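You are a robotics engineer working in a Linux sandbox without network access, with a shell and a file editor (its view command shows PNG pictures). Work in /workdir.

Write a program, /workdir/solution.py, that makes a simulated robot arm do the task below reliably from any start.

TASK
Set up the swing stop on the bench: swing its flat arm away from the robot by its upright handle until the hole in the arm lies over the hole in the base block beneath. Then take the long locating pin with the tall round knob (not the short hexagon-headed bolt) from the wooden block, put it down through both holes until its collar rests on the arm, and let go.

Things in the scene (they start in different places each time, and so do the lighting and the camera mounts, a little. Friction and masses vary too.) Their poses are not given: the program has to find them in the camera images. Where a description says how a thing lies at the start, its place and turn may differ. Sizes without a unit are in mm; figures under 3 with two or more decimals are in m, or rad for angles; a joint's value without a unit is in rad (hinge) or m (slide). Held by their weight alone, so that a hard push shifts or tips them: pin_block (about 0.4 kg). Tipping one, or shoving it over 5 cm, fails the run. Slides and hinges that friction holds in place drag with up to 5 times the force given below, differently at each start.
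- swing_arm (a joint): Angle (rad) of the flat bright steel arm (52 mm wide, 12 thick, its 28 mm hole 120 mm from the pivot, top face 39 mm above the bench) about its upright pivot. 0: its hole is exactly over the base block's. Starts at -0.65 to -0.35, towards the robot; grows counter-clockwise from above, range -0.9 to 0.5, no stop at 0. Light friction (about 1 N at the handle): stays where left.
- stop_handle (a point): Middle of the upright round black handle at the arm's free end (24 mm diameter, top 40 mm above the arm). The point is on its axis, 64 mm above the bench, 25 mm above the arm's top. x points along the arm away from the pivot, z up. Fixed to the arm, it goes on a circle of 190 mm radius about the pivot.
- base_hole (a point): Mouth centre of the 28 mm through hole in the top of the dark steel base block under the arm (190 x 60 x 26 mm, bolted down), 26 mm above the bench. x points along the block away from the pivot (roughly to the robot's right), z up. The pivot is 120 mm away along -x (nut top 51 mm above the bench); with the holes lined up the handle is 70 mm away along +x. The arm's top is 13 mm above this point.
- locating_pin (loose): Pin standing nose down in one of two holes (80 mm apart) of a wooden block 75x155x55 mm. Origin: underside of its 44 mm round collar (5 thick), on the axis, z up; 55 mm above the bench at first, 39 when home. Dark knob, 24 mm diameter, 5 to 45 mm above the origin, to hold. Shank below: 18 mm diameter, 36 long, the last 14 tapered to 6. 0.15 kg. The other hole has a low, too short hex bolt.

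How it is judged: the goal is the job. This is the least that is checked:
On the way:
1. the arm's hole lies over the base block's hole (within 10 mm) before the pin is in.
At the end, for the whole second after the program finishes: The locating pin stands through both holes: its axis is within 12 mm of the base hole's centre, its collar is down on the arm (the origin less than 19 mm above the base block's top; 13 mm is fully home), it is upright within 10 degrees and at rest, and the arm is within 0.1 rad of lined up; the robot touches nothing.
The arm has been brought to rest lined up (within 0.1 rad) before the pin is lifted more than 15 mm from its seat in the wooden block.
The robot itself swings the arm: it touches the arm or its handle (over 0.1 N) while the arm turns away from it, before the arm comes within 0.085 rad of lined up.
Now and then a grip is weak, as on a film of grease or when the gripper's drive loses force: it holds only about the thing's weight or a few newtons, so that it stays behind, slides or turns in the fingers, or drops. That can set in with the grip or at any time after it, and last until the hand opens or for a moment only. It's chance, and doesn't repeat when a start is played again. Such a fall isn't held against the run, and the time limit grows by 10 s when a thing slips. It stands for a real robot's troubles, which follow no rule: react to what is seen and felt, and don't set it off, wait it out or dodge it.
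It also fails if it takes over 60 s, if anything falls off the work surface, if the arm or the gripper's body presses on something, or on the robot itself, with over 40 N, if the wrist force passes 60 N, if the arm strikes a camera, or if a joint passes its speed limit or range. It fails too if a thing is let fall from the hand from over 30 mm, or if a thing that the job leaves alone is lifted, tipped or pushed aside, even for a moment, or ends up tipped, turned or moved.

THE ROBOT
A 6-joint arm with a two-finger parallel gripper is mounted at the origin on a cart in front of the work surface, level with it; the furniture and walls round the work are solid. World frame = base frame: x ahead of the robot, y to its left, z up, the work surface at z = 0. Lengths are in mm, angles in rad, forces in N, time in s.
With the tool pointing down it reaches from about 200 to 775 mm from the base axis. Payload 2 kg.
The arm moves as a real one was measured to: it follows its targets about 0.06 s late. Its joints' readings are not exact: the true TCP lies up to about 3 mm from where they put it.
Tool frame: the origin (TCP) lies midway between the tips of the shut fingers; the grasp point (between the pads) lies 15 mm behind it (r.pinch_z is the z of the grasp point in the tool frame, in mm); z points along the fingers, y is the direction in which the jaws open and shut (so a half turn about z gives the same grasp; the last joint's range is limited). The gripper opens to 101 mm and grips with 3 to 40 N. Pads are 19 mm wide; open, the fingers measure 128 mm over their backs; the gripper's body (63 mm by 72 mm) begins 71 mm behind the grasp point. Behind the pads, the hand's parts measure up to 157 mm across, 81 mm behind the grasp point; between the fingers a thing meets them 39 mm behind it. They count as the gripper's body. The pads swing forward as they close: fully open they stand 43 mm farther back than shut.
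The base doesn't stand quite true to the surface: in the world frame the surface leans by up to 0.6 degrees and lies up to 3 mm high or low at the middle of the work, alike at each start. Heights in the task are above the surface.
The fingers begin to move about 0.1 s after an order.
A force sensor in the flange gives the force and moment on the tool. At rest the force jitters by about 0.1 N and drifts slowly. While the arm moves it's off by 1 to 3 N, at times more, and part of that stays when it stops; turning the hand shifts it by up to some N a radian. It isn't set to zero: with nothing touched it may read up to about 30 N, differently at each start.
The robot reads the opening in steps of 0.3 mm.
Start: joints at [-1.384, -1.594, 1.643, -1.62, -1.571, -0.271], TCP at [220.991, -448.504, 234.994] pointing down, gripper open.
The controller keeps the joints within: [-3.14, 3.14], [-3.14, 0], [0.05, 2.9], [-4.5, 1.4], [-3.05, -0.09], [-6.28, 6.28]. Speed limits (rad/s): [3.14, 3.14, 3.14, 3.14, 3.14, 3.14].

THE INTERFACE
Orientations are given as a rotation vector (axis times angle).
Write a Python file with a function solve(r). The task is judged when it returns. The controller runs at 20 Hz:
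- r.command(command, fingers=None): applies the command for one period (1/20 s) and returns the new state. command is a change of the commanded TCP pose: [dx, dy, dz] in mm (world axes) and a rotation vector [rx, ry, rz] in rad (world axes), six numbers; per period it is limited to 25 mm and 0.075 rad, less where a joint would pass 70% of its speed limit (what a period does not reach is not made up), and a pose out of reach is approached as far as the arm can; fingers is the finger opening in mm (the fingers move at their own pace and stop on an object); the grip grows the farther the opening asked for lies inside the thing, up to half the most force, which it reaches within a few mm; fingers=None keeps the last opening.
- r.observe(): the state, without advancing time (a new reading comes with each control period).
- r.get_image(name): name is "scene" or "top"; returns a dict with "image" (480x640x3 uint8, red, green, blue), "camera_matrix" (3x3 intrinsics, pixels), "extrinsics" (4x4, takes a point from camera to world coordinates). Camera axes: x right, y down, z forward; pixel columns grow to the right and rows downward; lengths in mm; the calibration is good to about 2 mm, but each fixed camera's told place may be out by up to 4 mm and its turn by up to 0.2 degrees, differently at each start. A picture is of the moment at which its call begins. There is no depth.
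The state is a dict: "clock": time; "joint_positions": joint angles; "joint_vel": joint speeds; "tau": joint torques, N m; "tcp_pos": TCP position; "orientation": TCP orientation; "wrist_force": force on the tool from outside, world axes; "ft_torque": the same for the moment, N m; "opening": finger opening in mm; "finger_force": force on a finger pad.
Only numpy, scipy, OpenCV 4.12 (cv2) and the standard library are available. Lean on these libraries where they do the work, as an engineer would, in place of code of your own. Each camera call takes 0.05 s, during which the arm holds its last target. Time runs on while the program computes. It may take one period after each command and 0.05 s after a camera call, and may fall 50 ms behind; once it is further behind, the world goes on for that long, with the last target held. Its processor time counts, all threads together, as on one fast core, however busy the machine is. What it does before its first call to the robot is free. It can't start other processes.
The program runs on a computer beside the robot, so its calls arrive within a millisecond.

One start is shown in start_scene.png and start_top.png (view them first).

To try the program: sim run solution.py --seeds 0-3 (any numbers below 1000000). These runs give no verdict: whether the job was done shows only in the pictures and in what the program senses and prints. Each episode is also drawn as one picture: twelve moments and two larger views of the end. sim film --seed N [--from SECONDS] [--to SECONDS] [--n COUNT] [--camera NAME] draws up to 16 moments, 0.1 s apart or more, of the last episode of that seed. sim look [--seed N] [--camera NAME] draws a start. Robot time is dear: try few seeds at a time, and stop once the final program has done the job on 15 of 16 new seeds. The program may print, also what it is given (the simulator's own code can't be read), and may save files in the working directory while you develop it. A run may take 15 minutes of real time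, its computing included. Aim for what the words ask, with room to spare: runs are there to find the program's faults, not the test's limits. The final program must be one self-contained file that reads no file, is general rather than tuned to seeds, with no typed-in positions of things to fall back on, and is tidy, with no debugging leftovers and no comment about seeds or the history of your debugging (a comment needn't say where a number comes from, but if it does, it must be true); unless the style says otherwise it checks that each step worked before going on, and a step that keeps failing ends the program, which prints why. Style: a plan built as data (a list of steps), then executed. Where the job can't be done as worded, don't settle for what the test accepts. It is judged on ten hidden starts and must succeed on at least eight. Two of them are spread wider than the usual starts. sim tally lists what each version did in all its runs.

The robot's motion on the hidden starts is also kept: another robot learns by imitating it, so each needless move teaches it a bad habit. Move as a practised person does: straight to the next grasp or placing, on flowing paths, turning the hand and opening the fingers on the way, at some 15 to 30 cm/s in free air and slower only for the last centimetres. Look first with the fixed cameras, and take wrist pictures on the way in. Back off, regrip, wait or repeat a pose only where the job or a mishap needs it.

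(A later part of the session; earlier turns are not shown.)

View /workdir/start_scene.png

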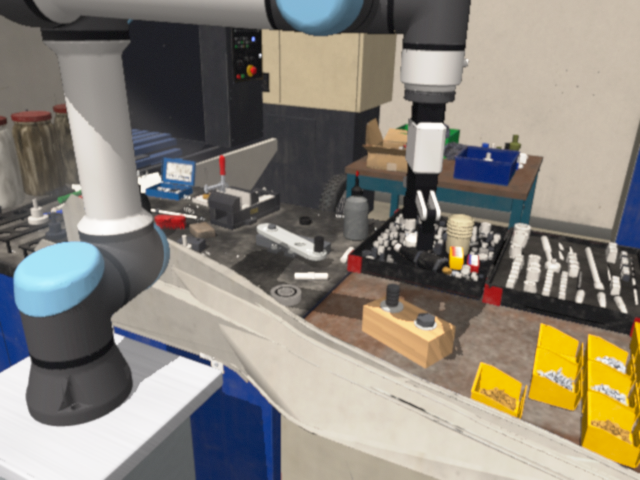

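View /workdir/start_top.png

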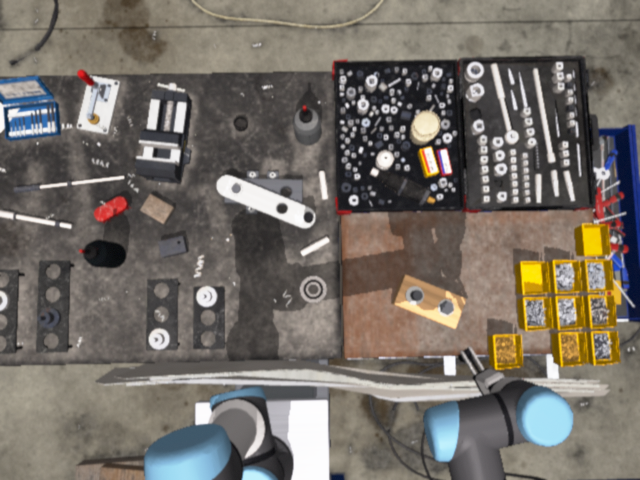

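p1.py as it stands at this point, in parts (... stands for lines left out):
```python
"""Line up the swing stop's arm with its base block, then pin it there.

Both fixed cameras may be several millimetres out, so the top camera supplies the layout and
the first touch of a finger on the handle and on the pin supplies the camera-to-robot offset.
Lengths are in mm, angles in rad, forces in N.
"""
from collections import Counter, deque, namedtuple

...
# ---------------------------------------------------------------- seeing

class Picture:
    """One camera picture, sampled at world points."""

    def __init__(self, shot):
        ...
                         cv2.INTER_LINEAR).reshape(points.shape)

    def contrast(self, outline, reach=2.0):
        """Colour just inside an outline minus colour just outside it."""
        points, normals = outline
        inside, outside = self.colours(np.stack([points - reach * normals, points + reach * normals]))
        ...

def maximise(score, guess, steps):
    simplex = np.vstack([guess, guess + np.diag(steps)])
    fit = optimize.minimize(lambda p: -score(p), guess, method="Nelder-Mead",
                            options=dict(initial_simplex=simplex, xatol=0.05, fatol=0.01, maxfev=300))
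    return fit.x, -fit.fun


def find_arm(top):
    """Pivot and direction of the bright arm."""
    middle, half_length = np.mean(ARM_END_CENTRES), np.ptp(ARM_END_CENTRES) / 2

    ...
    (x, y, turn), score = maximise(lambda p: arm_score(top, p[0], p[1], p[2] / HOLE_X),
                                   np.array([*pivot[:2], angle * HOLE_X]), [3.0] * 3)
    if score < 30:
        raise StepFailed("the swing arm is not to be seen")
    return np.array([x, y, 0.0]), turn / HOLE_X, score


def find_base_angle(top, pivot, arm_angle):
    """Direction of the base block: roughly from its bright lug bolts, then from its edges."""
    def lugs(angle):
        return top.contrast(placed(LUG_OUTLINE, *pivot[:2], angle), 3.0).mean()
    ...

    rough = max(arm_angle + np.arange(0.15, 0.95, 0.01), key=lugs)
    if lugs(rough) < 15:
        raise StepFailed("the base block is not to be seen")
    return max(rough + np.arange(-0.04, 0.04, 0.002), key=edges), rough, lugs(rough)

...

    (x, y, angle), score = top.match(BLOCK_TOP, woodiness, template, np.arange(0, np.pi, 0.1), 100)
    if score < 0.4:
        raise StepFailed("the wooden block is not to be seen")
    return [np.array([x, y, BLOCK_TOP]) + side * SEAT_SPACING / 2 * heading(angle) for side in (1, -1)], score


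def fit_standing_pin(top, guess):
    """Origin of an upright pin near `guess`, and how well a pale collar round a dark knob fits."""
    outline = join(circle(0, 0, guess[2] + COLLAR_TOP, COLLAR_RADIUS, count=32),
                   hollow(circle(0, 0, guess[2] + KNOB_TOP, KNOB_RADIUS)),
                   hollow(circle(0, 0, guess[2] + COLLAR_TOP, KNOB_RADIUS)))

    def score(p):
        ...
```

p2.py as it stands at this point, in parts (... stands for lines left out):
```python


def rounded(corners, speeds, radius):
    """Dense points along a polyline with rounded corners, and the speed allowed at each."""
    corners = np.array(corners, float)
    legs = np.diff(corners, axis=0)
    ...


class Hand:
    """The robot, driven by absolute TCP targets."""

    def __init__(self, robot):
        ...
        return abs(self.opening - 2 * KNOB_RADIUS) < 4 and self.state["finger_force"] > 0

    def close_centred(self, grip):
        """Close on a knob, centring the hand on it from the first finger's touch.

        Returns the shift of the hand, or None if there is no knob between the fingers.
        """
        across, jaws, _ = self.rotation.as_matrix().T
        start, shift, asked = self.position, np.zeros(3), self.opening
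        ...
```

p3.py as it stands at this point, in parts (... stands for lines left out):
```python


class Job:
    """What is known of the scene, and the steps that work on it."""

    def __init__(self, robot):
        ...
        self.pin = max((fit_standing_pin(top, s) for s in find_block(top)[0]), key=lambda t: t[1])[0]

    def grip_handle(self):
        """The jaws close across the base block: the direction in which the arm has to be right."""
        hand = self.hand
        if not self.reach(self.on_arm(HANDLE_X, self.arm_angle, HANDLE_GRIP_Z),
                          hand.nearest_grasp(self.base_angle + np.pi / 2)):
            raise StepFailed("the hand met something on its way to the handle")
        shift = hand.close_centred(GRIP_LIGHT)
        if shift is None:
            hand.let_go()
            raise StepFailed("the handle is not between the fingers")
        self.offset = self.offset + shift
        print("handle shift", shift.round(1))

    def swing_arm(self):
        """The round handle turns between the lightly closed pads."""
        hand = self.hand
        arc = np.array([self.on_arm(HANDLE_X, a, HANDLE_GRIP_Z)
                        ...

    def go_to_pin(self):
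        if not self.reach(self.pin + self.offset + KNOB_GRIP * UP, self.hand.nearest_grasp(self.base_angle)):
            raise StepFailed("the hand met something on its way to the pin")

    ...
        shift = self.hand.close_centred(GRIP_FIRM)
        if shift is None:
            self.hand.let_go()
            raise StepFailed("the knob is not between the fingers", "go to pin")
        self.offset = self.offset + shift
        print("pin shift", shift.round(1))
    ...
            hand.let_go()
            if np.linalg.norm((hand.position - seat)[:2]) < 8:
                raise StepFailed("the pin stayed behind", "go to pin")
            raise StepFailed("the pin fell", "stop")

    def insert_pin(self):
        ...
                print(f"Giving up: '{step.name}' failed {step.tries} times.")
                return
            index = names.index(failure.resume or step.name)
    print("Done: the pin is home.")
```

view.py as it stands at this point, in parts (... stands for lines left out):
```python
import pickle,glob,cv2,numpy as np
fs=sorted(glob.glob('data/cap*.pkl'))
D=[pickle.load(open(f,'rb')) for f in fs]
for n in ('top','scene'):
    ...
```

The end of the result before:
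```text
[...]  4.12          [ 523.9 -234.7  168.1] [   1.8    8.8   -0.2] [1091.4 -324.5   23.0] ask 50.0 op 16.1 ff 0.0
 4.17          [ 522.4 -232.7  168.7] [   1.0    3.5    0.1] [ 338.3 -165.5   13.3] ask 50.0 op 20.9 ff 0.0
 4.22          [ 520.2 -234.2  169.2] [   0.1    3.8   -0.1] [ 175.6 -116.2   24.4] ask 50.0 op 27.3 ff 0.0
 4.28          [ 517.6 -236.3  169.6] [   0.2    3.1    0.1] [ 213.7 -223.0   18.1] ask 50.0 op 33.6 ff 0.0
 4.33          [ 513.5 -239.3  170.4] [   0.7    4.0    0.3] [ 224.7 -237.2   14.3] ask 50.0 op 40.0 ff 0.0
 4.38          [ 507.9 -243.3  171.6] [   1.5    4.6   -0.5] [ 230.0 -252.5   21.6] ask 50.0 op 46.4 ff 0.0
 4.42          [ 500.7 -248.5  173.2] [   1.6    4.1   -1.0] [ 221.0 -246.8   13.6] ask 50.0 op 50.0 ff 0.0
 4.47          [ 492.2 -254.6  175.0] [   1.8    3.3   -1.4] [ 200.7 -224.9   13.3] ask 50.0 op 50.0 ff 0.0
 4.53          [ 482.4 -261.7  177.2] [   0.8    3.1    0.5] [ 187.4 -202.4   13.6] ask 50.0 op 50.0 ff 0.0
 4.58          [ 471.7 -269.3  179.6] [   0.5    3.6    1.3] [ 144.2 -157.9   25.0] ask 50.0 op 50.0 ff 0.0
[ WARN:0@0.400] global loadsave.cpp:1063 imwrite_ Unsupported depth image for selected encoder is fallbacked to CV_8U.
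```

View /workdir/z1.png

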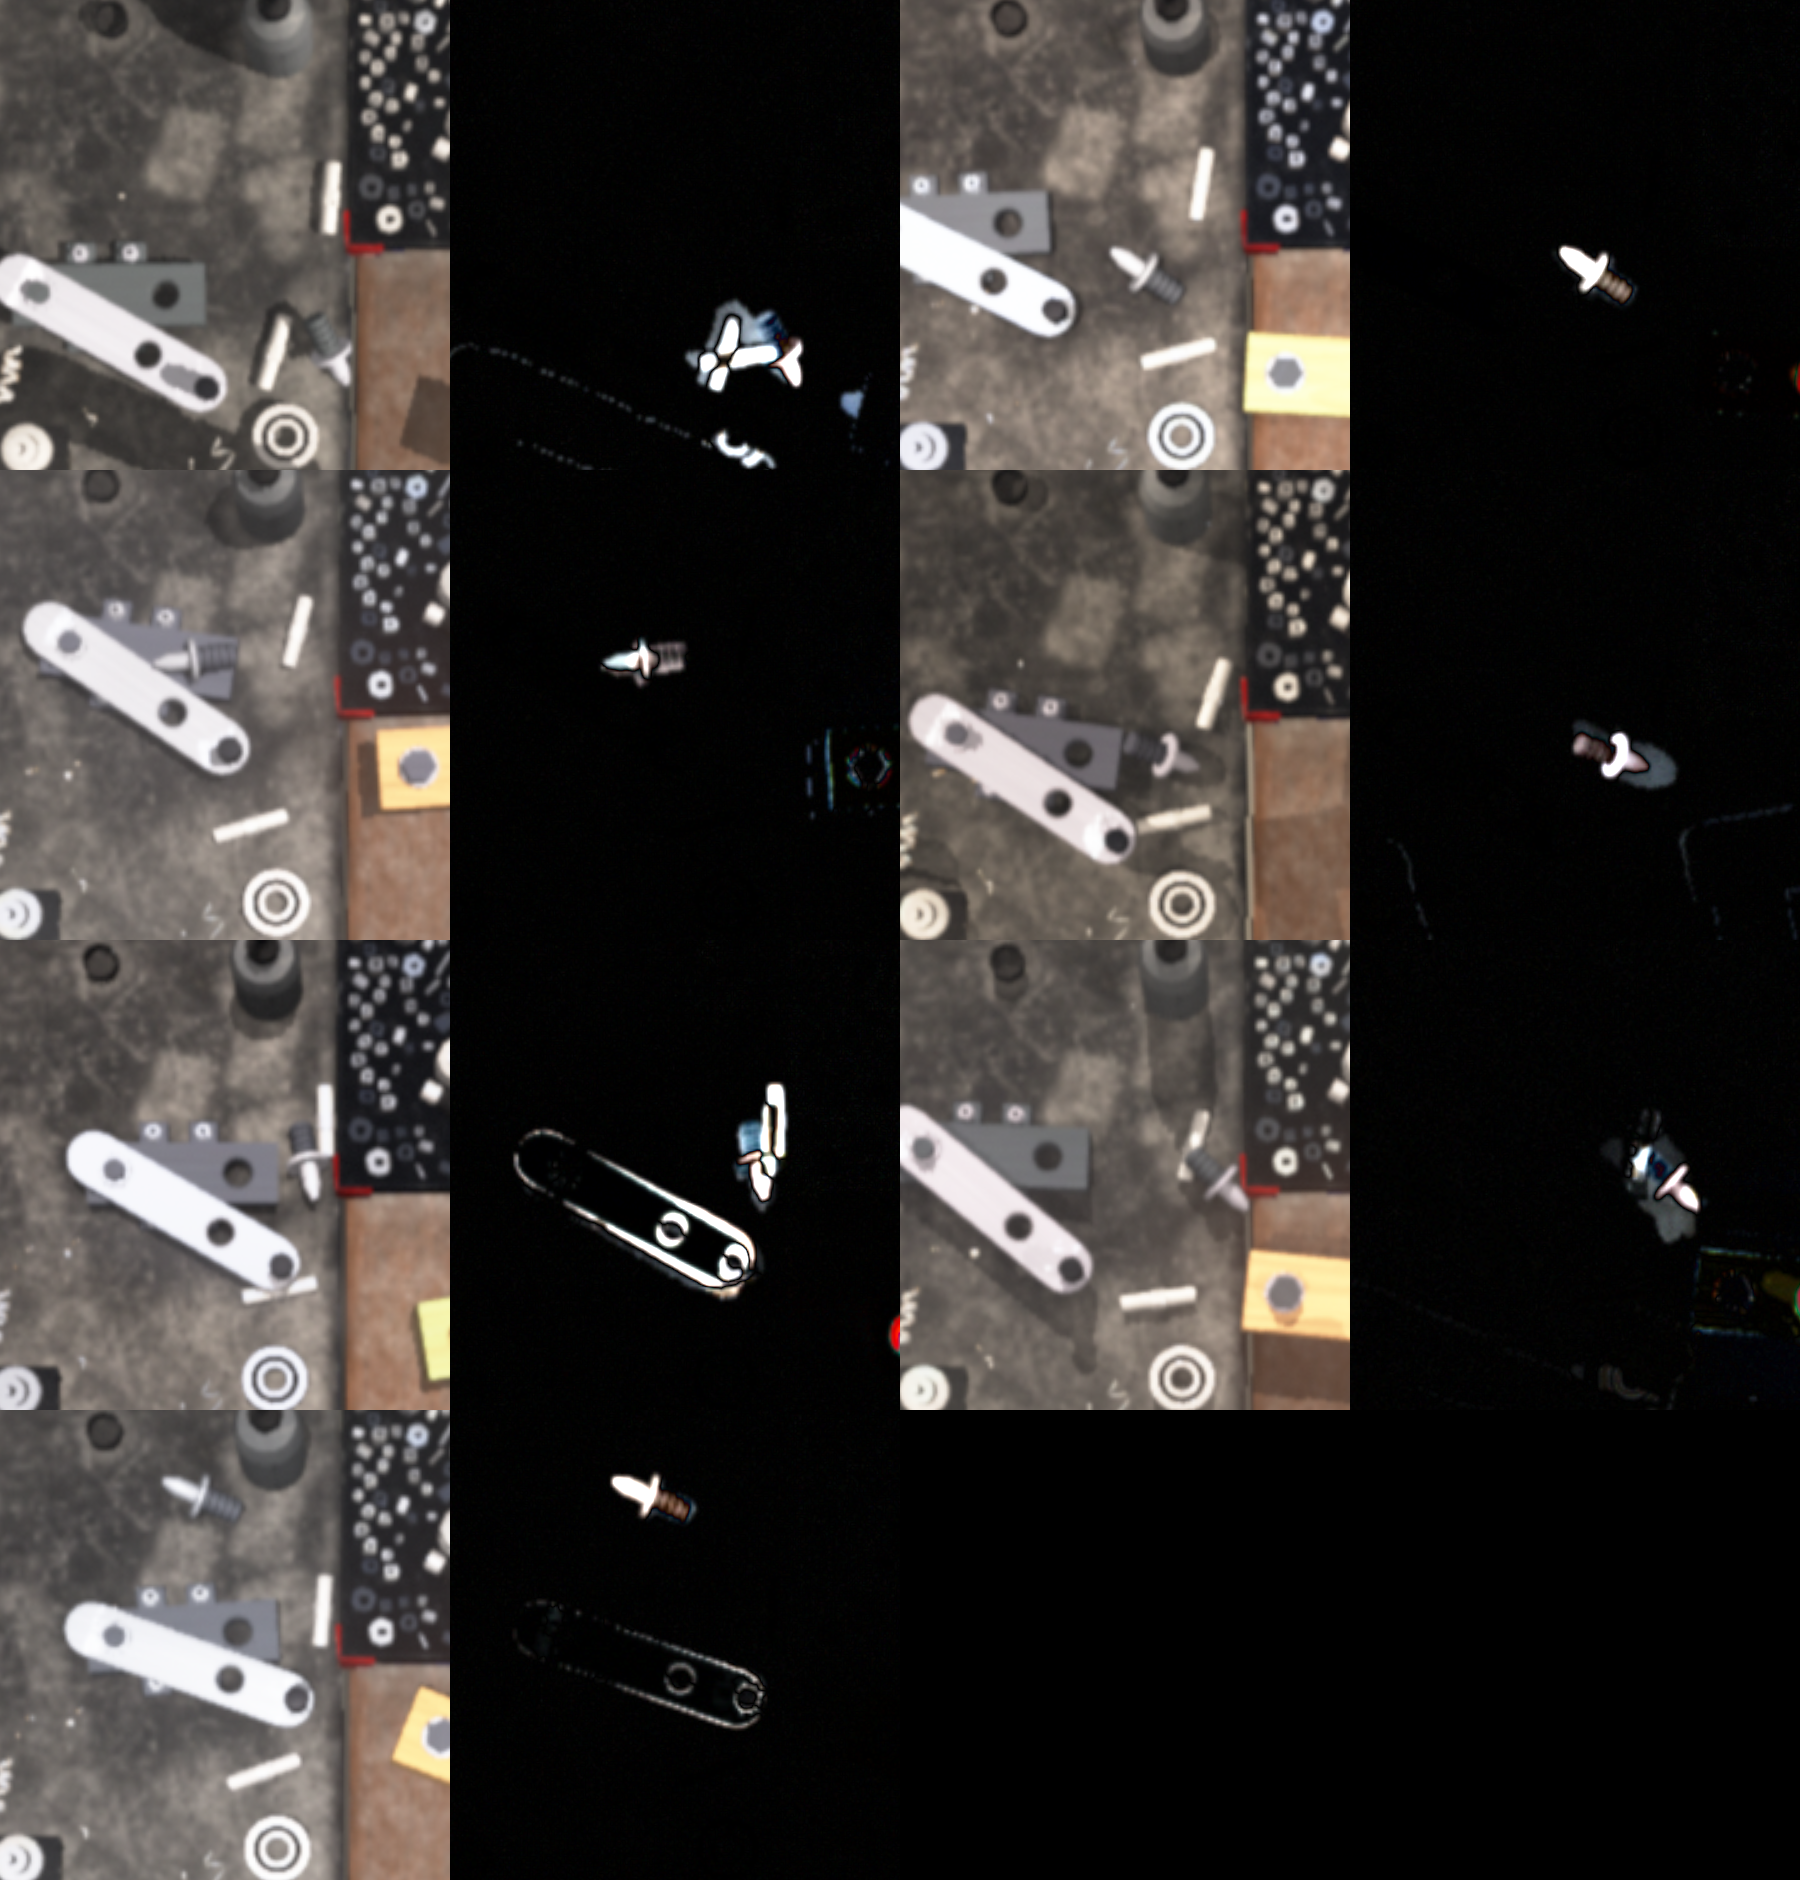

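```bash
cd /workdir; cat > solution.py <<'E'
"""Line up the swing stop's arm with its base block, then pin it there.

The top camera gives the layout but may be several millimetres out. The first touch of a finger
on the handle, and later on the pin, measures that offset in two crossed directions.
Lengths are in mm, angles in rad, forces in N.
"""
from collections import Counter, deque

import cv2
import numpy as np
from scipy import optimize
from scipy.spatial.transform import Rotation, Slerp

cv2.setNumThreads(1)

# Swing stop: x along the arm or the base from the pivot, heights above the bench.
ARM_TOP, ARM_HALF_WIDTH, ARM_END_CENTRES = 39.0, 26.0, (-26.0, 180.0)
HOLE_X, HOLE_RADIUS, HANDLE_X, NUT_RADIUS, NUT_TOP = 120.0, 14.0, 190.0, 11.0, 51.0
BASE_TOP, BASE_HALF_WIDTH, BASE_ENDS = 26.0, 30.0, (-30.0, 160.0)
LUG_BOLTS, LUG_BOLT_RADIUS, LUG_BOLT_TOP = ((35.0, 44.0), (85.0, 44.0)), 8.5, 14.0
# Pin: heights from the underside of its collar. The handle is as thick as the knob.
KNOB_RADIUS, KNOB_TOP, COLLAR_RADIUS, COLLAR_TOP = 12.0, 45.0, 22.0, 5.0
SHANK_RADIUS, SHANK_LENGTH, TAPER_LENGTH, NOSE_RADIUS = 9.0, 36.0, 14.0, 3.0
LYING_PITCH = np.arctan2(COLLAR_RADIUS - KNOB_RADIUS, KNOB_TOP - COLLAR_TOP)  # nose up
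BLOCK_HALF_SIZE, BLOCK_TOP, SEAT_SPACING = (77.5, 37.5), 55.0, 80.0

WORKSPACE = ((240.0, 860.0), (-720.0, 360.0))
UP = np.array([0.0, 0.0, 1.0])


class StepFailed(Exception):
    """A step's check failed; `remedy` names the entry of REMEDIES to go on with."""

    def __init__(self, why, remedy):
        super().__init__(why)
        self.remedy = remedy


def heading(angle):
    return np.stack([np.cos(angle), np.sin(angle), np.zeros_like(angle)], -1)


def at(point, z):
    return np.array([point[0], point[1], z])


def apart(a, b):
    """Horizontal distance."""
    return np.hypot(a[0] - b[0], a[1] - b[1])


def along_and_across(dx, dy, angle):
    return dx * np.cos(angle) + dy * np.sin(angle), dy * np.cos(angle) - dx * np.sin(angle)


# ---------------------------------------------------------------- seeing

class Picture:
    """One camera picture, sampled at world points."""

    def __init__(self, shot):
        self.rgb = shot["image"].astype(np.float32)
        self.eye = shot["extrinsics"][:3, 3]
        self.projection = shot["camera_matrix"] @ np.linalg.inv(shot["extrinsics"])[:3]

    def colours(self, grid):
        uvw = grid @ self.projection[:, :3].T + self.projection[:, 3]
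        return cv2.remap(self.rgb, (uvw[..., :2] / uvw[..., 2:]).astype(np.float32), None, cv2.INTER_LINEAR)

    def contrast(self, outline, reach=2.0):
        """Colour just inside an outline minus colour just outside it."""
        points, normals = outline
        inside, outside = self.colours(np.stack([points - reach * normals, points + reach * normals]))
        return inside - outside

    def at_height(self, point, z):
        """The point at height z that appears where `point` does."""
        return point + (self.eye - point) * (z - point[2]) / (self.eye[2] - point[2])


def match(z, feature, template, angles, size, step=4.0):
    """Place, turn and score of the best match of template(u, v) to feature(points) at height z."""
    xs, ys = (np.arange(*span, step) for span in WORKSPACE)
    half = int(size / step)
    plan = feature(np.stack(np.broadcast_arrays(xs[:, None], ys, z), -1)).astype(np.float32)
    plan = cv2.copyMakeBorder(plan, *[half] * 4, cv2.BORDER_CONSTANT)
    dx, dy = np.mgrid[-half:half + 1, -half:half + 1] * step
    found = []
    for angle in angles:
        shape = template(*along_and_across(dx, dy, angle)).astype(np.float32)
        _, best, _, (j, i) = cv2.minMaxLoc(cv2.matchTemplate(plan, shape, cv2.TM_CCORR))
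        found.append((best / shape.clip(0).sum(), xs[i], ys[j], angle))
    score, x, y, angle = max(found)
    return np.array([x, y, z]), angle, score


def maximise(score, guess, step):
    simplex = np.vstack([guess, guess + step * np.eye(len(guess))])
    fit = optimize.minimize(lambda p: -score(p), guess, method="Nelder-Mead",
                            options=dict(initial_simplex=simplex, xatol=0.05, fatol=0.01, maxfev=300))
    return fit.x, -fit.fun


# An outline is a pair of arrays: points, and the outward normals there.

def circle(x, y, z, radius, start=0.0, stop=2 * np.pi, count=24):
    normals = heading(np.linspace(start, stop, count, endpoint=False))
    return np.array([x, y, z]) + radius * normals, normals


def edge(start, end, z, normal, count):
    return np.linspace(at(start, z), at(end, z), count), np.tile(at(normal, 0.0), (count, 1))


def hollow(outline):
    return outline[0], -outline[1]


def join(*outlines):
    return tuple(np.vstack(part) for part in zip(*outlines))


def placed(outline, position, angle=0.0):
    turn = Rotation.from_rotvec(angle * UP).as_matrix().T
    return outline[0] @ turn + position, outline[1] @ turn


ARM_OUTLINE = join(
    *(edge(*[(x, side * ARM_HALF_WIDTH) for x in ARM_END_CENTRES], ARM_TOP, (0, side), 40) for side in (1, -1)),
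    circle(ARM_END_CENTRES[0], 0, ARM_TOP, ARM_HALF_WIDTH, np.pi / 2, 3 * np.pi / 2),
    hollow(circle(HOLE_X, 0, ARM_TOP, HOLE_RADIUS)),
    hollow(circle(0, 0, NUT_TOP, NUT_RADIUS)))
# Only the parts of the base that the swung-back arm leaves in view.
BASE_OUTLINE = join(
    edge((103, BASE_HALF_WIDTH), (BASE_ENDS[1], BASE_HALF_WIDTH), BASE_TOP, (0, 1), 28),
    edge((BASE_ENDS[1], -15), (BASE_ENDS[1], BASE_HALF_WIDTH), BASE_TOP, (1, 0), 12),
    circle(HOLE_X, 0, BASE_TOP, HOLE_RADIUS, -0.3, np.pi + 0.3))
LUG_OUTLINE = join(*(circle(x, y, LUG_BOLT_TOP, LUG_BOLT_RADIUS, count=12) for x, y in LUG_BOLTS))
PIN_OUTLINE = join(
    circle(0, 0, COLLAR_TOP, COLLAR_RADIUS, count=32),
    hollow(circle(0, 0, COLLAR_TOP, KNOB_RADIUS)),
    hollow(circle(0, 0, KNOB_TOP, KNOB_RADIUS)))


def arm_contrast(top, pivot, angle):
    return top.contrast(placed(ARM_OUTLINE, pivot, angle)).mean()


def find_arm(top):
    """Pivot and direction of the bright arm."""
    middle, half_length = np.mean(ARM_END_CENTRES), np.ptp(ARM_END_CENTRES) / 2

    def template(u, v):
        outside = np.hypot((abs(u) - half_length).clip(0), v) - ARM_HALF_WIDTH
        hole = np.hypot(u + middle - HOLE_X, v) < HOLE_RADIUS
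        return np.select([hole, outside < 0, outside < 18], [-1.0, 1.0, -1.0])

    centre, angle, _ = match(ARM_TOP, lambda grid: top.colours(grid).min(-1), template,
                             np.arange(-3.1, -0.8, 0.07), 150)
    pivot = centre - middle * heading(angle)
    fit, contrast = maximise(lambda p: arm_contrast(top, at(p, 0.0), p[2] / HOLE_X), at(pivot, angle * HOLE_X), 3.0)
    if contrast < 30:
        raise StepFailed("the swing arm is not to be seen", "start again")
    return at(fit, 0.0), fit[2] / HOLE_X


def track_arm(top, pivot, base_angle):
    """Direction of the arm about its known pivot."""
    def contrast(angle):
        return arm_contrast(top, pivot, angle)

    rough = max(base_angle + np.arange(-0.9, 0.5, 0.025), key=contrast)
    angle = max(rough + np.arange(-0.024, 0.025, 0.002), key=contrast)
    if contrast(angle) < 25:
        raise StepFailed("the swing arm is hidden", "look again")
    return angle


def find_base_angle(top, pivot, arm_angle):
    """Direction of the base block: roughly from its bright lug bolts, then from its edges."""
    def lugs(angle):
        return top.contrast(placed(LUG_OUTLINE, pivot, angle), 3.0).mean()

    def edges(angle):
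        steps = top.contrast(placed(BASE_OUTLINE, pivot, angle))
        tint = steps - steps.mean(1, keepdims=True)
        return np.sqrt(np.linalg.norm(steps, axis=1) + 3 * np.linalg.norm(tint, axis=1)).mean()

    rough = max(arm_angle + np.arange(0.2, 0.95, 0.005), key=lugs)
    if lugs(rough) < 15:
        raise StepFailed("the base block is not to be seen", "start again")
    return max(rough + np.arange(-0.024, 0.025, 0.002), key=edges)


def find_block(top):
    """Centre of the wooden block's top, and its direction."""
    def woodiness(grid):
        red, green, blue = np.moveaxis(top.colours(grid), -1, 0)
        yellow = green - blue - 0.5 * abs(red - green)
        return np.clip((yellow - 8) / 25, 0, 1) * (blue > 0.3 * green)  # the bins are pure yellow

    def template(u, v):
        outside = np.maximum(abs(u) - BLOCK_HALF_SIZE[0], abs(v) - BLOCK_HALF_SIZE[1])
        seat = np.hypot(abs(u) - SEAT_SPACING / 2, v) < COLLAR_RADIUS - 2
        return np.select([seat, outside < 0, outside < 12], [-1.0, 1.0, -0.5])

    centre, angle, score = match(BLOCK_TOP, woodiness, template, np.arange(0, np.pi, 0.1), 100)
    if score < 0.4:
        raise StepFailed("the wooden block is not to be seen", "start again")
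    return centre, angle


def fit_standing_pin(top, guess):
    """Origin of an upright pin near `guess`, and how well a pale collar round a dark knob fits.

    The score is relative to the collar's brightness, so that a shadow does not change it.
    """
    def blue_contrast(xy):
        return top.contrast(placed(PIN_OUTLINE, at(xy, guess[2])))[:, 2].mean()

    start = max((guess[:2] + (dx, dy) for dx in (-4, 0, 4) for dy in (-4, 0, 4)), key=blue_contrast)
    xy, contrast = maximise(blue_contrast, start, 2.0)
    collar = top.colours(circle(*xy, guess[2] + COLLAR_TOP, COLLAR_RADIUS - 4)[0][None])
    return at(xy, guess[2]), contrast / np.percentile(collar[..., 2], 75)


def find_lying_pin(top, earlier):
    """Origin (as if on the bench), nose direction and score of a pin in none of the earlier pictures."""
    def news(grid):
        now = top.colours(grid)
        change = np.min([abs(now - picture.colours(grid)).max(-1) for picture in earlier], 0)
        new = np.clip((change - 6) / 10, 0, 1)
        pale = np.clip((now.min(-1) - 115) / 30, 0, 1)
        return np.dstack([new * pale, new * (1 - pale)])

    def template(u, v):
        radius = np.interp(u, (SHANK_LENGTH - TAPER_LENGTH, SHANK_LENGTH), (SHANK_RADIUS, NOSE_RADIUS))
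        steel = (u > -COLLAR_TOP) & np.where(u < 3, abs(v) < COLLAR_RADIUS, (u < SHANK_LENGTH) & (abs(v) < radius))
        knob = (u <= -COLLAR_TOP) & (u > -KNOB_TOP) & (abs(v) < KNOB_RADIUS)
        near = (abs(u) < KNOB_TOP + 8) & (abs(v) < COLLAR_RADIUS + 4)
        return np.dstack([np.select([steel, knob, near], [1.0, -0.5, -0.4]),
                          np.select([steel, knob, near], [0.0, 0.6, -0.15])])

    return match(COLLAR_RADIUS, news, template, np.arange(0, 2 * np.pi, 0.1), 60, step=3.0)


# ---------------------------------------------------------------- moving

PERIOD, ACCELERATION, TURN_RATE = 0.05, 700.0, 1.4
FAST, NEAR, CAREFUL, CREEP = 280.0, 150.0, 55.0, 18.0
GRIP_OPEN, GRIP_NARROW, GRIP_LOOSE, GRIP_LIGHT, GRIP_FIRM = 50.0, 42.0, 31.0, 23.5, 16.0
CLOSING_STEP = 2.5  # per period, while feeling for the first touch


def rounded(corners, speeds, radius=36.0):
    """Dense points along a polyline with rounded corners, and the speed allowed at each."""
    corners = np.array(corners, float)
    legs = np.diff(corners, axis=0)
    lengths = np.linalg.norm(legs, axis=1) + 1e-9
    t = np.linspace(0, 1, 40)[:, None]
    points, limits = [], []
    start = corners[0]
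    for i, (leg, length) in enumerate(zip(legs, lengths)):
        corner, last = corners[i + 1], i == len(legs) - 1
        cut = 0.0 if last else min(radius, 0.5 * length, 0.5 * lengths[i + 1])
        entry = corner - cut * leg / length
        points.append(start + t * (entry - start))
        limits.append(np.full(len(t), speeds[i]))
        if not last:
            start = corner + cut * legs[i + 1] / lengths[i + 1]
            points.append((1 - t) ** 2 * entry + 2 * t * (1 - t) * corner + t ** 2 * start)
            limits.append(np.linspace(speeds[i], speeds[i + 1], len(t)))
    points, limits = np.vstack(points), np.concatenate(limits)
    distinct = np.r_[True, np.linalg.norm(np.diff(points, axis=0), axis=1) > 1e-6]
    return points[distinct], limits[distinct]


def timed(points, limits, end_speed=0.0, least_time=0.0):
    """One point per control period, starting from rest, within the acceleration limit."""
    if len(points) < 3:
        return np.tile(points[-1], (int(least_time / PERIOD) + 1, 1))
    ds = np.linalg.norm(np.diff(points, axis=0), axis=1)
    tangents = np.diff(points, axis=0) / ds[:, None]
    curvature = np.linalg.norm(np.diff(tangents, axis=0), axis=1) / (0.5 * (ds[1:] + ds[:-1]))
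    v = np.minimum(limits, np.r_[0, np.sqrt(ACCELERATION / (curvature + 1e-9)), end_speed])
    for i in range(len(ds)):
        v[i + 1] = min(v[i + 1], np.sqrt(v[i] ** 2 + 2 * ACCELERATION * ds[i]))
    for i in reversed(range(len(ds))):
        v[i] = min(v[i], np.sqrt(v[i + 1] ** 2 + 2 * ACCELERATION * ds[i]))
    times = np.r_[0, np.cumsum(2 * ds / (v[1:] + v[:-1]))]
    ticks = np.linspace(0, times[-1], int(np.ceil(max(times[-1], least_time) / PERIOD)) + 1)[1:]
    return np.column_stack([np.interp(ticks, times, axis) for axis in points.T])


def turn_profile(count):
    """Share of a turn made by each of `count` periods; the rate peaks at 1.5 times its mean."""
    rate = np.interp((np.arange(count) + 0.5) / count, (0.03, 0.23, 0.72, 0.92), (0, 1, 1, 0))
    return np.minimum(np.cumsum(rate) / rate.sum(), 1.0)


class Hand:
    """The robot, driven by absolute TCP targets."""

    def __init__(self, robot):
        self.robot = robot
        self.state = robot.observe()
        self.position = np.array(self.state["tcp_pos"])
        self.rotation = Rotation.from_rotvec(self.state["orientation"])
        self.stride = np.zeros(3)
        self.forces = deque([np.array(self.state["wrist_force"])], maxlen=4)
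        self.squeezes = deque([0.0], maxlen=3)

    @property
    def opening(self):
        return self.state["opening"]

    def holding(self):
        return abs(self.opening - 2 * KNOB_RADIUS) < 4

    def grip_is_weak(self):
        return max(self.squeezes) < 9

    def bumped(self):
        return self.forces[-1][2] - self.forces[0][2] > 10

    def look(self):
        return Picture(self.robot.get_image("top"))

    def pointing_down(self, jaw_angle):
        """The nearer of the two downward orientations with the jaws along `jaw_angle`."""
        jaws = heading(jaw_angle)
        jaws = jaws if jaws @ self.rotation.as_matrix()[:, 1] >= 0 else -jaws
        return Rotation.from_matrix(np.column_stack([np.cross(jaws, -UP), jaws, -UP]))

    def step(self, position=None, rotation=None, fingers=None):
        position = self.position if position is None else position
        rotation = self.rotation if rotation is None else rotation
        self.stride = position - self.position
        turn = (rotation * self.rotation.inv()).as_rotvec()
        self.state = self.robot.command(np.r_[self.stride, turn], fingers=fingers)
        self.position, self.rotation = position, rotation
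        self.forces.append(np.array(self.state["wrist_force"]))
        self.squeezes.append(self.state["finger_force"])

    def hold(self, periods, fingers=None):
        for _ in range(periods):
            self.step(fingers=fingers)

    def brake(self):
        while np.linalg.norm(self.stride) > 2:
            self.step(self.position + 0.5 * self.stride)

    def follow(self, points, limits, rotation=None, fingers=None, until=None, end_speed=0.0):
        """Run along a path, turning on the way. Returns True if `until` cut it short."""
        ends = Rotation.concatenate([self.rotation, self.rotation if rotation is None else rotation])
        path = timed(points, limits, end_speed, 1.5 * (ends[1] * ends[0].inv()).magnitude() / TURN_RATE)
        turns = Slerp([0, 1], ends)(turn_profile(len(path)))
        for i, point in enumerate(path):
            self.step(point, turns[i], fingers)
            if until and until():
                return True
        return False

    def glide(self, legs, **options):
        """Follow (corner, speed) legs without stopping at the corners."""
        corners, speeds = zip(*legs)
        return self.follow(*rounded([self.position, *corners], speeds), **options)

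    def lower(self, z, margin=7.0, overshoot=14.0):
        """Go down until something bears the hand, yielding sideways; contact is expected at z.

        Creeps from `margin` above z. Returns the height above z at which it stopped.
        """
        free, pressed, held = np.mean(self.forces, axis=0), 0, self.holding()
        while self.position[2] > z - overshoot and self.holding() == held:
            height, felt = self.position[2] - z, self.forces[-1] - free
            side = np.hypot(*felt[:2])
            pressed = pressed + 1 if felt[2] > 5 else 0
            if pressed and (height < margin or pressed > (10 if side > 0.4 * felt[2] else 1)):
                break
            give = at(felt, 0.0) / max(side, 1e-6) * np.clip(0.12 * (side - 2.5), 0, 1)
            speed = 0.0 if pressed else np.interp(height, (margin, margin + 8), (CREEP, CAREFUL))
            self.step(self.position + give - speed * PERIOD * UP)
        return self.position[2] - z

    def close_centred(self, grip):
        """Close on a knob, centring the hand on it from the first finger's touch.

        Returns the shift of the hand, or None if there is no knob between the fingers.
        """
        across, jaws, _ = self.rotation.as_matrix().T
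        start, shift = self.position, np.zeros(3)
        for asked in np.arange(self.opening - CLOSING_STEP, GRIP_FIRM - 2 * CLOSING_STEP, -CLOSING_STEP):
            moment = np.array(self.state["ft_torque"])
            self.step(fingers=max(asked, GRIP_FIRM))
            if self.state["finger_force"] > 0.1:
                side = np.sign((moment - self.state["ft_torque"]) @ across)
                shift = side * jaws * max(0.0, (self.opening + CLOSING_STEP / 2) / 2 - KNOB_RADIUS)
                break
        for share in (0.6, 1.0, 1.0):
            self.step(start + share * shift, fingers=grip)
        for _ in range(6):
            if self.opening > 2 * KNOB_RADIUS:
                self.step()
        if self.holding():
            return shift
        self.let_go()
        return None

    def let_go(self, opening=GRIP_OPEN):
        self.hold(4, opening)


# ---------------------------------------------------------------- the job

HANDLE_GRIP_Z = 52.0   # TCP height on the handle
KNOB_GRIP = 13.0       # TCP height above the standing pin's origin
EMPTY_Z = 140.0        # TCP height for travelling empty
CARRY_Z = 168.0        # clears the handle even if the pin has slid down in the fingers
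LINED_UP = 0.035       # largest angle left between arm and base
SEATED, BLOCKED = 8.0, 31.0  # heights above home: below one the collar is down, above the other the nose is out
SEARCH = ((7.0, 0.0), (-7.0, 0.0), (0.0, 7.0), (0.0, -7.0))
LYING_GRIP, LYING_GRIP_Z = 29.0, 9.0  # a lying pin: grasp behind its origin, TCP above its support
LAY_X, SLANT = 85.0, np.pi / 4        # where on the arm it is regripped, and at what slant


class Job:
    """What is known of the scene, and the steps that work on it."""

    def __init__(self, robot):
        self.hand = Hand(robot)
        self.pinch = -robot.pinch_z
        self.lookout = self.hand.position
        jaws = self.hand.rotation.as_matrix()[:, 1]
        self.lookout_jaws = np.arctan2(jaws[1], jaws[0])
        self.offset = np.zeros(3)  # robot's minus camera's coordinates of a point
        self.grip = None           # TCP minus the origin of the pin held upright
        self.pictures = []
        self.pivot = self.arm_angle = self.base_angle = None
        self.block = self.seat = self.seat_score = self.fallen = None

    def on_arm(self, x, angle, z):
        return at(self.pivot + self.offset + x * heading(angle), z)

    def hole(self, z):
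        return self.on_arm(HOLE_X, (self.arm_angle + self.base_angle) / 2, z)

    def lined_up(self):
        return abs(self.arm_angle - self.base_angle) < LINED_UP

    def support_height(self, point):
        """Height of what lies under a point: the wooden block, the arm, the base or the bench."""
        for origin, angle, (start, end), half_width, z in (
                (*self.block, (-BLOCK_HALF_SIZE[0], BLOCK_HALF_SIZE[0]), BLOCK_HALF_SIZE[1], BLOCK_TOP),
                (self.pivot, self.arm_angle, np.add(ARM_END_CENTRES, (-20, 20)), ARM_HALF_WIDTH, ARM_TOP),
                (self.pivot, self.base_angle, BASE_ENDS, BASE_HALF_WIDTH, BASE_TOP)):
            u, v = along_and_across(*(point - origin)[:2], angle)
            if start < u < end and abs(v) < half_width:
                return z
        return 0.0

    def reach(self, target, jaw_angle, remedy, fingers=GRIP_OPEN, speed=NEAR):
        """Rise if need be, cross over with the fingers opening, and come down on `target`."""
        hand = self.hand
        rotation = hand.pointing_down(jaw_angle)
        legs = [(target, speed)]
        if apart(target, hand.position) > 8 or (rotation * hand.rotation.inv()).magnitude() > 0.3:
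            legs.insert(0, (at(target, EMPTY_Z), FAST))
            if hand.position[2] < EMPTY_Z:
                legs.insert(0, (at(hand.position, EMPTY_Z), FAST))
        if hand.glide(legs, rotation=rotation, fingers=fingers, until=hand.bumped):
            hand.glide([(hand.position + 20 * UP, NEAR)])
            raise StepFailed("the hand met something on its way", remedy)

    # The usual steps.

    def survey(self):
        top = self.hand.look()
        self.pivot, self.arm_angle = find_arm(top)
        self.base_angle = find_base_angle(top, self.pivot, self.arm_angle)
        self.block = centre, angle = find_block(top)
        seats = (centre + side * SEAT_SPACING / 2 * heading(angle) for side in (1, -1))
        self.seat, self.seat_score = max((fit_standing_pin(top, seat) for seat in seats), key=lambda fit: fit[1])
        if self.seat_score < 0.12:
            raise StepFailed("the pin is not to be seen in the wooden block", "start again")
        self.pictures = [top]

    def grip_handle(self):
        """The jaws close across the base block: the direction in which the arm has to be right."""
        self.reach(self.on_arm(HANDLE_X, self.arm_angle, HANDLE_GRIP_Z), self.base_angle + np.pi / 2, "look again")
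        shift = self.hand.close_centred(GRIP_LIGHT)
        if shift is None:
            raise StepFailed("the handle is not between the fingers", "look again")
        self.offset += shift

    def swing_arm(self):
        """The round handle turns between the lightly closed pads."""
        hand = self.hand
        arc = np.array([self.on_arm(HANDLE_X, angle, HANDLE_GRIP_Z)
                        for angle in np.linspace(self.arm_angle, self.base_angle, 60)])
        free = hand.forces[-1]
        failed = hand.follow(arc, np.full(len(arc), NEAR),
                             until=lambda: not hand.holding() or np.linalg.norm(hand.forces[-1] - free) > 30)
        hand.hold(1)
        hand.let_go()
        if failed:
            raise StepFailed("the arm did not follow the hand", "look again")
        self.arm_angle = self.base_angle

    def go_to_pin(self):
        """The jaws close along the base block: the direction that the handle left unmeasured."""
        self.reach(self.seat + self.offset + KNOB_GRIP * UP, self.base_angle, "look again")

    def check_lined_up(self):
        top = self.hand.look()
        self.arm_angle = track_arm(top, self.pivot, self.base_angle)
        if not self.lined_up():
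            raise StepFailed(f"the arm is {self.arm_angle - self.base_angle:.2f} rad out of line", "swing again")
        self.pictures.append(top)

    def grip_pin(self):
        shift = self.hand.close_centred(GRIP_FIRM)
        if shift is None:
            raise StepFailed("the knob is not between the fingers", "look again")
        self.offset += shift
        self.grip = KNOB_GRIP * UP

    def carry_pin(self):
        hand, start = self.hand, self.hand.position
        above = self.hole(ARM_TOP + SHANK_LENGTH + 25) + self.grip

        def slipping():
            over_seat = apart(hand.position, start) < 0.5 and hand.position[2] < 120
            return not hand.holding() or over_seat and hand.grip_is_weak()

        if not hand.glide([(at(start, CARRY_Z), FAST), (at(above, CARRY_Z), FAST), (above, NEAR)],
                          until=slipping, end_speed=CAREFUL):
            return
        lost_at = hand.position
        hand.brake()
        if apart(lost_at, start) < 4:
            if hand.holding():
                hand.lower(start[2], margin=2.0, overshoot=0.0)
            hand.let_go()
            raise StepFailed("the grip gave way as the pin was lifted", "regrip in seat")
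        hand.let_go()
        raise StepFailed("the pin fell", "regrip in hole" if apart(lost_at, above) < 2 else "look again")

    def insert_pin(self):
        hand, home = self.hand, self.hole(ARM_TOP) + self.grip
        height = hand.lower(home[2])
        for nudge in SEARCH:
            if height < BLOCKED or not hand.holding():
                break
            clear = hand.position[2] + 8
            hand.glide([(at(hand.position, clear), CAREFUL), (at(home[:2] + nudge, clear), CAREFUL)])
            height = hand.lower(home[2])
        if not hand.holding():
            hand.let_go(GRIP_NARROW)
            raise StepFailed("the pin slid out of the fingers", "regrip in hole")
        if height >= BLOCKED:
            raise StepFailed("the pin does not enter the hole", "give up")
        if height >= SEATED:
            hand.let_go(GRIP_NARROW)
            raise StepFailed(f"the hand stopped {height:.0f} mm high", "regrip in hole")

    def release(self):
        hand = self.hand
        hand.let_go(GRIP_NARROW)
        if hand.holding():
            raise StepFailed("the fingers have not opened", "release again")
        hand.glide([(hand.position + 60 * UP, NEAR)])

    # Steps that only a mishap calls for.

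    def step_back(self):
        """Return to the starting place, from where the top camera sees the whole bench."""
        hand = self.hand
        legs = [(self.lookout, FAST)]
        if hand.position[2] < CARRY_Z - 10:
            legs.insert(0, (at(hand.position, CARRY_Z), FAST))
        hand.glide(legs, rotation=hand.pointing_down(self.lookout_jaws), fingers=GRIP_OPEN)
        hand.hold(3)

    def look_again(self):
        """Find the arm and the pin afresh, and return the steps that are left to do."""
        top = self.hand.look()
        self.arm_angle = track_arm(top, self.pivot, self.base_angle)
        seat, score = fit_standing_pin(top, self.seat)
        if score > 0.7 * self.seat_score and apart(seat, self.seat) < 12:
            self.seat = seat
            return FETCH + SEAT if self.lined_up() else SWING + FETCH + SEAT
        if not self.lined_up() and len(self.pictures) < 6:
            self.pictures.append(ArmOnly(top, self.pivot, self.arm_angle))
        origin, nose_angle, score = find_lying_pin(top, self.pictures)
        if score < 0.3:
            return RESEAT
        support = self.support_height(origin)
        self.fallen = top.at_height(origin, support + COLLAR_RADIUS), nose_angle, support
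        return RESCUE + SEAT if self.lined_up() else SWING + REMEDIES["look again"]

    def regrip_in_hole(self):
        """A pin that is home shows its knob at the right height, and does not give when pressed."""
        hand = self.hand
        target = self.hole(ARM_TOP + KNOB_GRIP + 3)
        self.reach(at(target, np.clip(hand.position[2], target[2], target[2] + 30)), self.base_angle, "look again",
                   fingers=GRIP_NARROW)
        hand.lower(target[2], margin=12.0, overshoot=0.0)
        if hand.close_centred(GRIP_FIRM) is None:
            raise StepFailed("the pin is not in the hole", "look again")
        self.grip = KNOB_GRIP * UP

    def pick_up_fallen_pin(self):
        hand = self.hand
        origin, nose_angle, support = self.fallen
        knob = origin + self.offset - LYING_GRIP * np.cos(LYING_PITCH) * heading(nose_angle)
        self.reach(at(knob, max(support + 45, 70)), nose_angle + np.pi / 2, "look again", fingers=GRIP_NARROW)
        if hand.lower(support + LYING_GRIP_Z, margin=60.0, overshoot=0.0) > 0:
            hand.glide([(hand.position + 4 * UP, CAREFUL)])
        if hand.close_centred(GRIP_FIRM) is None:
            raise StepFailed("the fallen pin is not between the fingers", "look again")

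    def lay_pin_on_arm(self):
        """Lay it along the flat arm with its nose towards the pivot."""
        hand = self.hand
        place = self.on_arm(LAY_X, self.arm_angle, ARM_TOP + LYING_GRIP_Z)
        turn = Rotation.from_rotvec((self.arm_angle + np.pi - self.fallen[1]) * UP)
        hand.glide([(at(hand.position, EMPTY_Z - 10), NEAR)])
        hand.glide([(at(place, EMPTY_Z - 10), NEAR)], rotation=turn * hand.rotation)
        hand.glide([(place + 35 * UP, NEAR)], end_speed=CAREFUL)
        if not hand.holding():
            raise StepFailed("the pin fell", "look again")
        hand.lower(place[2], margin=15.0, overshoot=4.0)
        hand.let_go(GRIP_LOOSE)

    def stand_pin_up(self):
        """Regrip at a slant, so that the hand can turn the pin upright over the hole."""
        hand = self.hand
        level = -heading(self.arm_angle)
        dip = np.cross(UP, level)  # turning about this axis lowers the nose
        grasp = self.on_arm(LAY_X, self.arm_angle, ARM_TOP + LYING_GRIP_Z + self.pinch)
        slanted = Rotation.from_rotvec(-SLANT * dip) * hand.rotation
        hand.glide([(grasp + self.pinch * slanted.apply(UP), CREEP)], rotation=slanted)
        if hand.close_centred(GRIP_FIRM) is None:
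            raise StepFailed("the pin rolled away", "look again")
        origin = at(grasp + LYING_GRIP * np.cos(LYING_PITCH) * level, ARM_TOP + COLLAR_RADIUS)
        upright = Rotation.from_rotvec((np.pi / 2 + LYING_PITCH) * dip)
        self.grip = upright.apply(hand.position - origin)
        above = self.hole(ARM_TOP + SHANK_LENGTH + 20) + self.grip
        hand.glide([(at(hand.position, EMPTY_Z), NEAR), (at(above, EMPTY_Z), NEAR)], rotation=upright * hand.rotation)
        hand.glide([(above, NEAR)], end_speed=CAREFUL)
        if not hand.holding():
            raise StepFailed("the pin fell", "look again")


SWING = [Job.grip_handle, Job.swing_arm]
FETCH = [Job.go_to_pin, Job.check_lined_up, Job.grip_pin, Job.carry_pin]
SEAT = [Job.insert_pin, Job.release]
RESEAT = [Job.regrip_in_hole] + SEAT
RESCUE = [Job.pick_up_fallen_pin, Job.lay_pin_on_arm, Job.stand_pin_up]

PLAN = [Job.survey] + SWING + FETCH + SEAT

# The steps that replace the rest of the plan when a check fails.
REMEDIES = {
    "start again": PLAN,
    "swing again": SWING + FETCH + SEAT,
    "regrip in seat": [Job.go_to_pin, Job.grip_pin, Job.carry_pin] + SEAT,
    "regrip in hole": RESEAT,
    "look again": [Job.step_back, Job.look_again],
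    "release again": [Job.release],
}
MOST_FAILURES = 3  # of any one step


def solve(r):
    job, steps, failures = Job(r), deque(PLAN), Counter()
    while steps:
        step = steps.popleft()
        try:
            steps.extend(step(job) or ())
        except StepFailed as failure:
            failures[step] += 1
            print(f"{step.__name__}: {failure}")
            if failures[step] >= MOST_FAILURES or failure.remedy not in REMEDIES:
                print(f"Stopping: {step.__name__} keeps failing.")
                return
            steps = deque(REMEDIES[failure.remedy])
    print("Done: the pin is home.")
E
python3 - <<'E'
s=open('/workdir/solution.py').read()
s=s.replace('''        if not self.lined_up() and len(self.pictures) < 6:
            self.pictures.append(ArmOnly(top, self.pivot, self.arm_angle))
''','')
open('/workdir/solution.py','w').write(s)
E
cat > t3.py <<'E'
from solution import *
import pickle,glob,time
tops=[pickle.load(open(f,'rb'))['top'] for f in sorted(glob.glob('data/cap*.pkl'))]
R=[pickle.load(open(f,'rb'))[1] for f in sorted(glob.glob('data/run*.pkl'))]
tops+=[r[0] for r in R[9:17]]
for d in tops:
    top=Picture(d);p,a=find_arm(top);b=find_base_angle(top,p,a);c,an=find_block(top)
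    print(p.round(1),'%.3f %.3f'%(b,b-a),sorted(round(float(fit_standing_pin(top,c+s*40*heading(an))[1]),3) for s in (1,-1)))
o=[]
for r in R[9:17]:
    t=time.process_time();top=Picture(r[-2]);first=Picture(r[0]);org,ang,sc=find_lying_pin(top,[first]);c,an=find_block(first)
    seat=max((fit_standing_pin(first,c+s*40*heading(an)) for s in (1,-1)),key=lambda f:f[1])
    print(org,round(ang,2),round(sc,2),round(time.process_time()-t,2),'seat',seat[1],fit_standing_pin(top,seat[0])[1])
    U,V=np.meshgrid(np.arange(-80,80,.4),np.arange(-80,80,.4));im=top.colours(org+U[...,None]*heading(ang)-V[...,None]*heading(ang+np.pi/2)).astype(np.uint8)[:,:,::-1].copy()
    cv2.rectangle(im,(88,170),(188,230),(0,0,255));cv2.line(im,(200,145),(200,255),(0,0,255));cv2.line(im,(200,200),(290,200),(0,0,255));o.append(im)
cv2.imwrite('z1.png',np.vstack([np.hstack(o[i:i+4]) for i in (0,4)]))
E
python3 t3.py
```

View /workdir/z1.png

```text
[599.1 107.1   0. ] -1.733 0.411 [0.156, 0.209]
[621.3  95.5   0. ] -1.414 0.562 [0.086, 0.193]
[534.2 108.8   0. ] -1.534 0.630 [0.171, 0.269]
[597.2  92.1   0. ] -1.706 0.475 [0.103, 0.16]
[646.7  37.8   0. ] -1.716 0.469 [0.166, 0.287]
[695.4 119.1   0. ] -1.640 0.641 [0.116, 0.215]
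[608.4  96.    0. ] -1.603 0.361 [0.132, 0.247]
[665.2  44.2   0. ] -1.655 0.569 [0.111, 0.23]
[607.2  94.3   0. ] -1.469 0.393 [0.127, 0.207]
[643.1  97.7   0. ] -1.688 0.499 [0.133, 0.197]
[583.3 109.9   0. ] -1.471 0.443 [0.143, 0.208]
[565.1  96.2   0. ] -1.730 0.609 [0.112, 0.157]
[554.  105.3   0. ] -1.558 0.532 [0.113, 0.233]
[620.3 161.5   0. ] -1.516 0.518 [0.147, 0.224]
[672.5  75.2   0. ] -1.703 0.469 [0.085, 0.184]
[581.9  89.8   0. ] -1.701 0.459 [0.11, 0.195]
[616.  32.   0.] -1.565 0.482 [0.123, 0.238]
[637.  121.4   0. ] -1.608 0.653 [0.1, 0.2]
[619.   31.5   0. ] -1.497 0.413 [0.138, 0.209]
[544.9  77.8   0. ] -1.623 0.378 [0.101, 0.218]
[ 492. -183.   22.] 3.6 0.65 0.42 seat 0.23310514111867578 0.11222419719629469
[576. -93.  22.] 0.9 0.73 0.43 seat 0.22374955466694615 0.09994494889881625
[663. -42.  22.] 1.7 0.73 0.4 seat 0.18419452956527255 0.12491262710013337
[ 564. -117.   22.] 4.3 0.45 0.42 seat 0.19482743638651262 0.1255190099052173
[ 633. -156.   22.] 3.4 0.59 0.41 seat 0.23753323637386758 0.10670872118342146
[ 606. -171.   22.] 4.0 0.55 0.41 seat 0.1999885188914383 0.14722037420906403
[765. -51.  22.] 1.2 0.75 0.4 seat 0.20937046371849258 0.07552652942417074
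[ 249. -507.   22.] 4.5 0.32 0.42 seat 0.21774908047510674 0.21863573649768483
```

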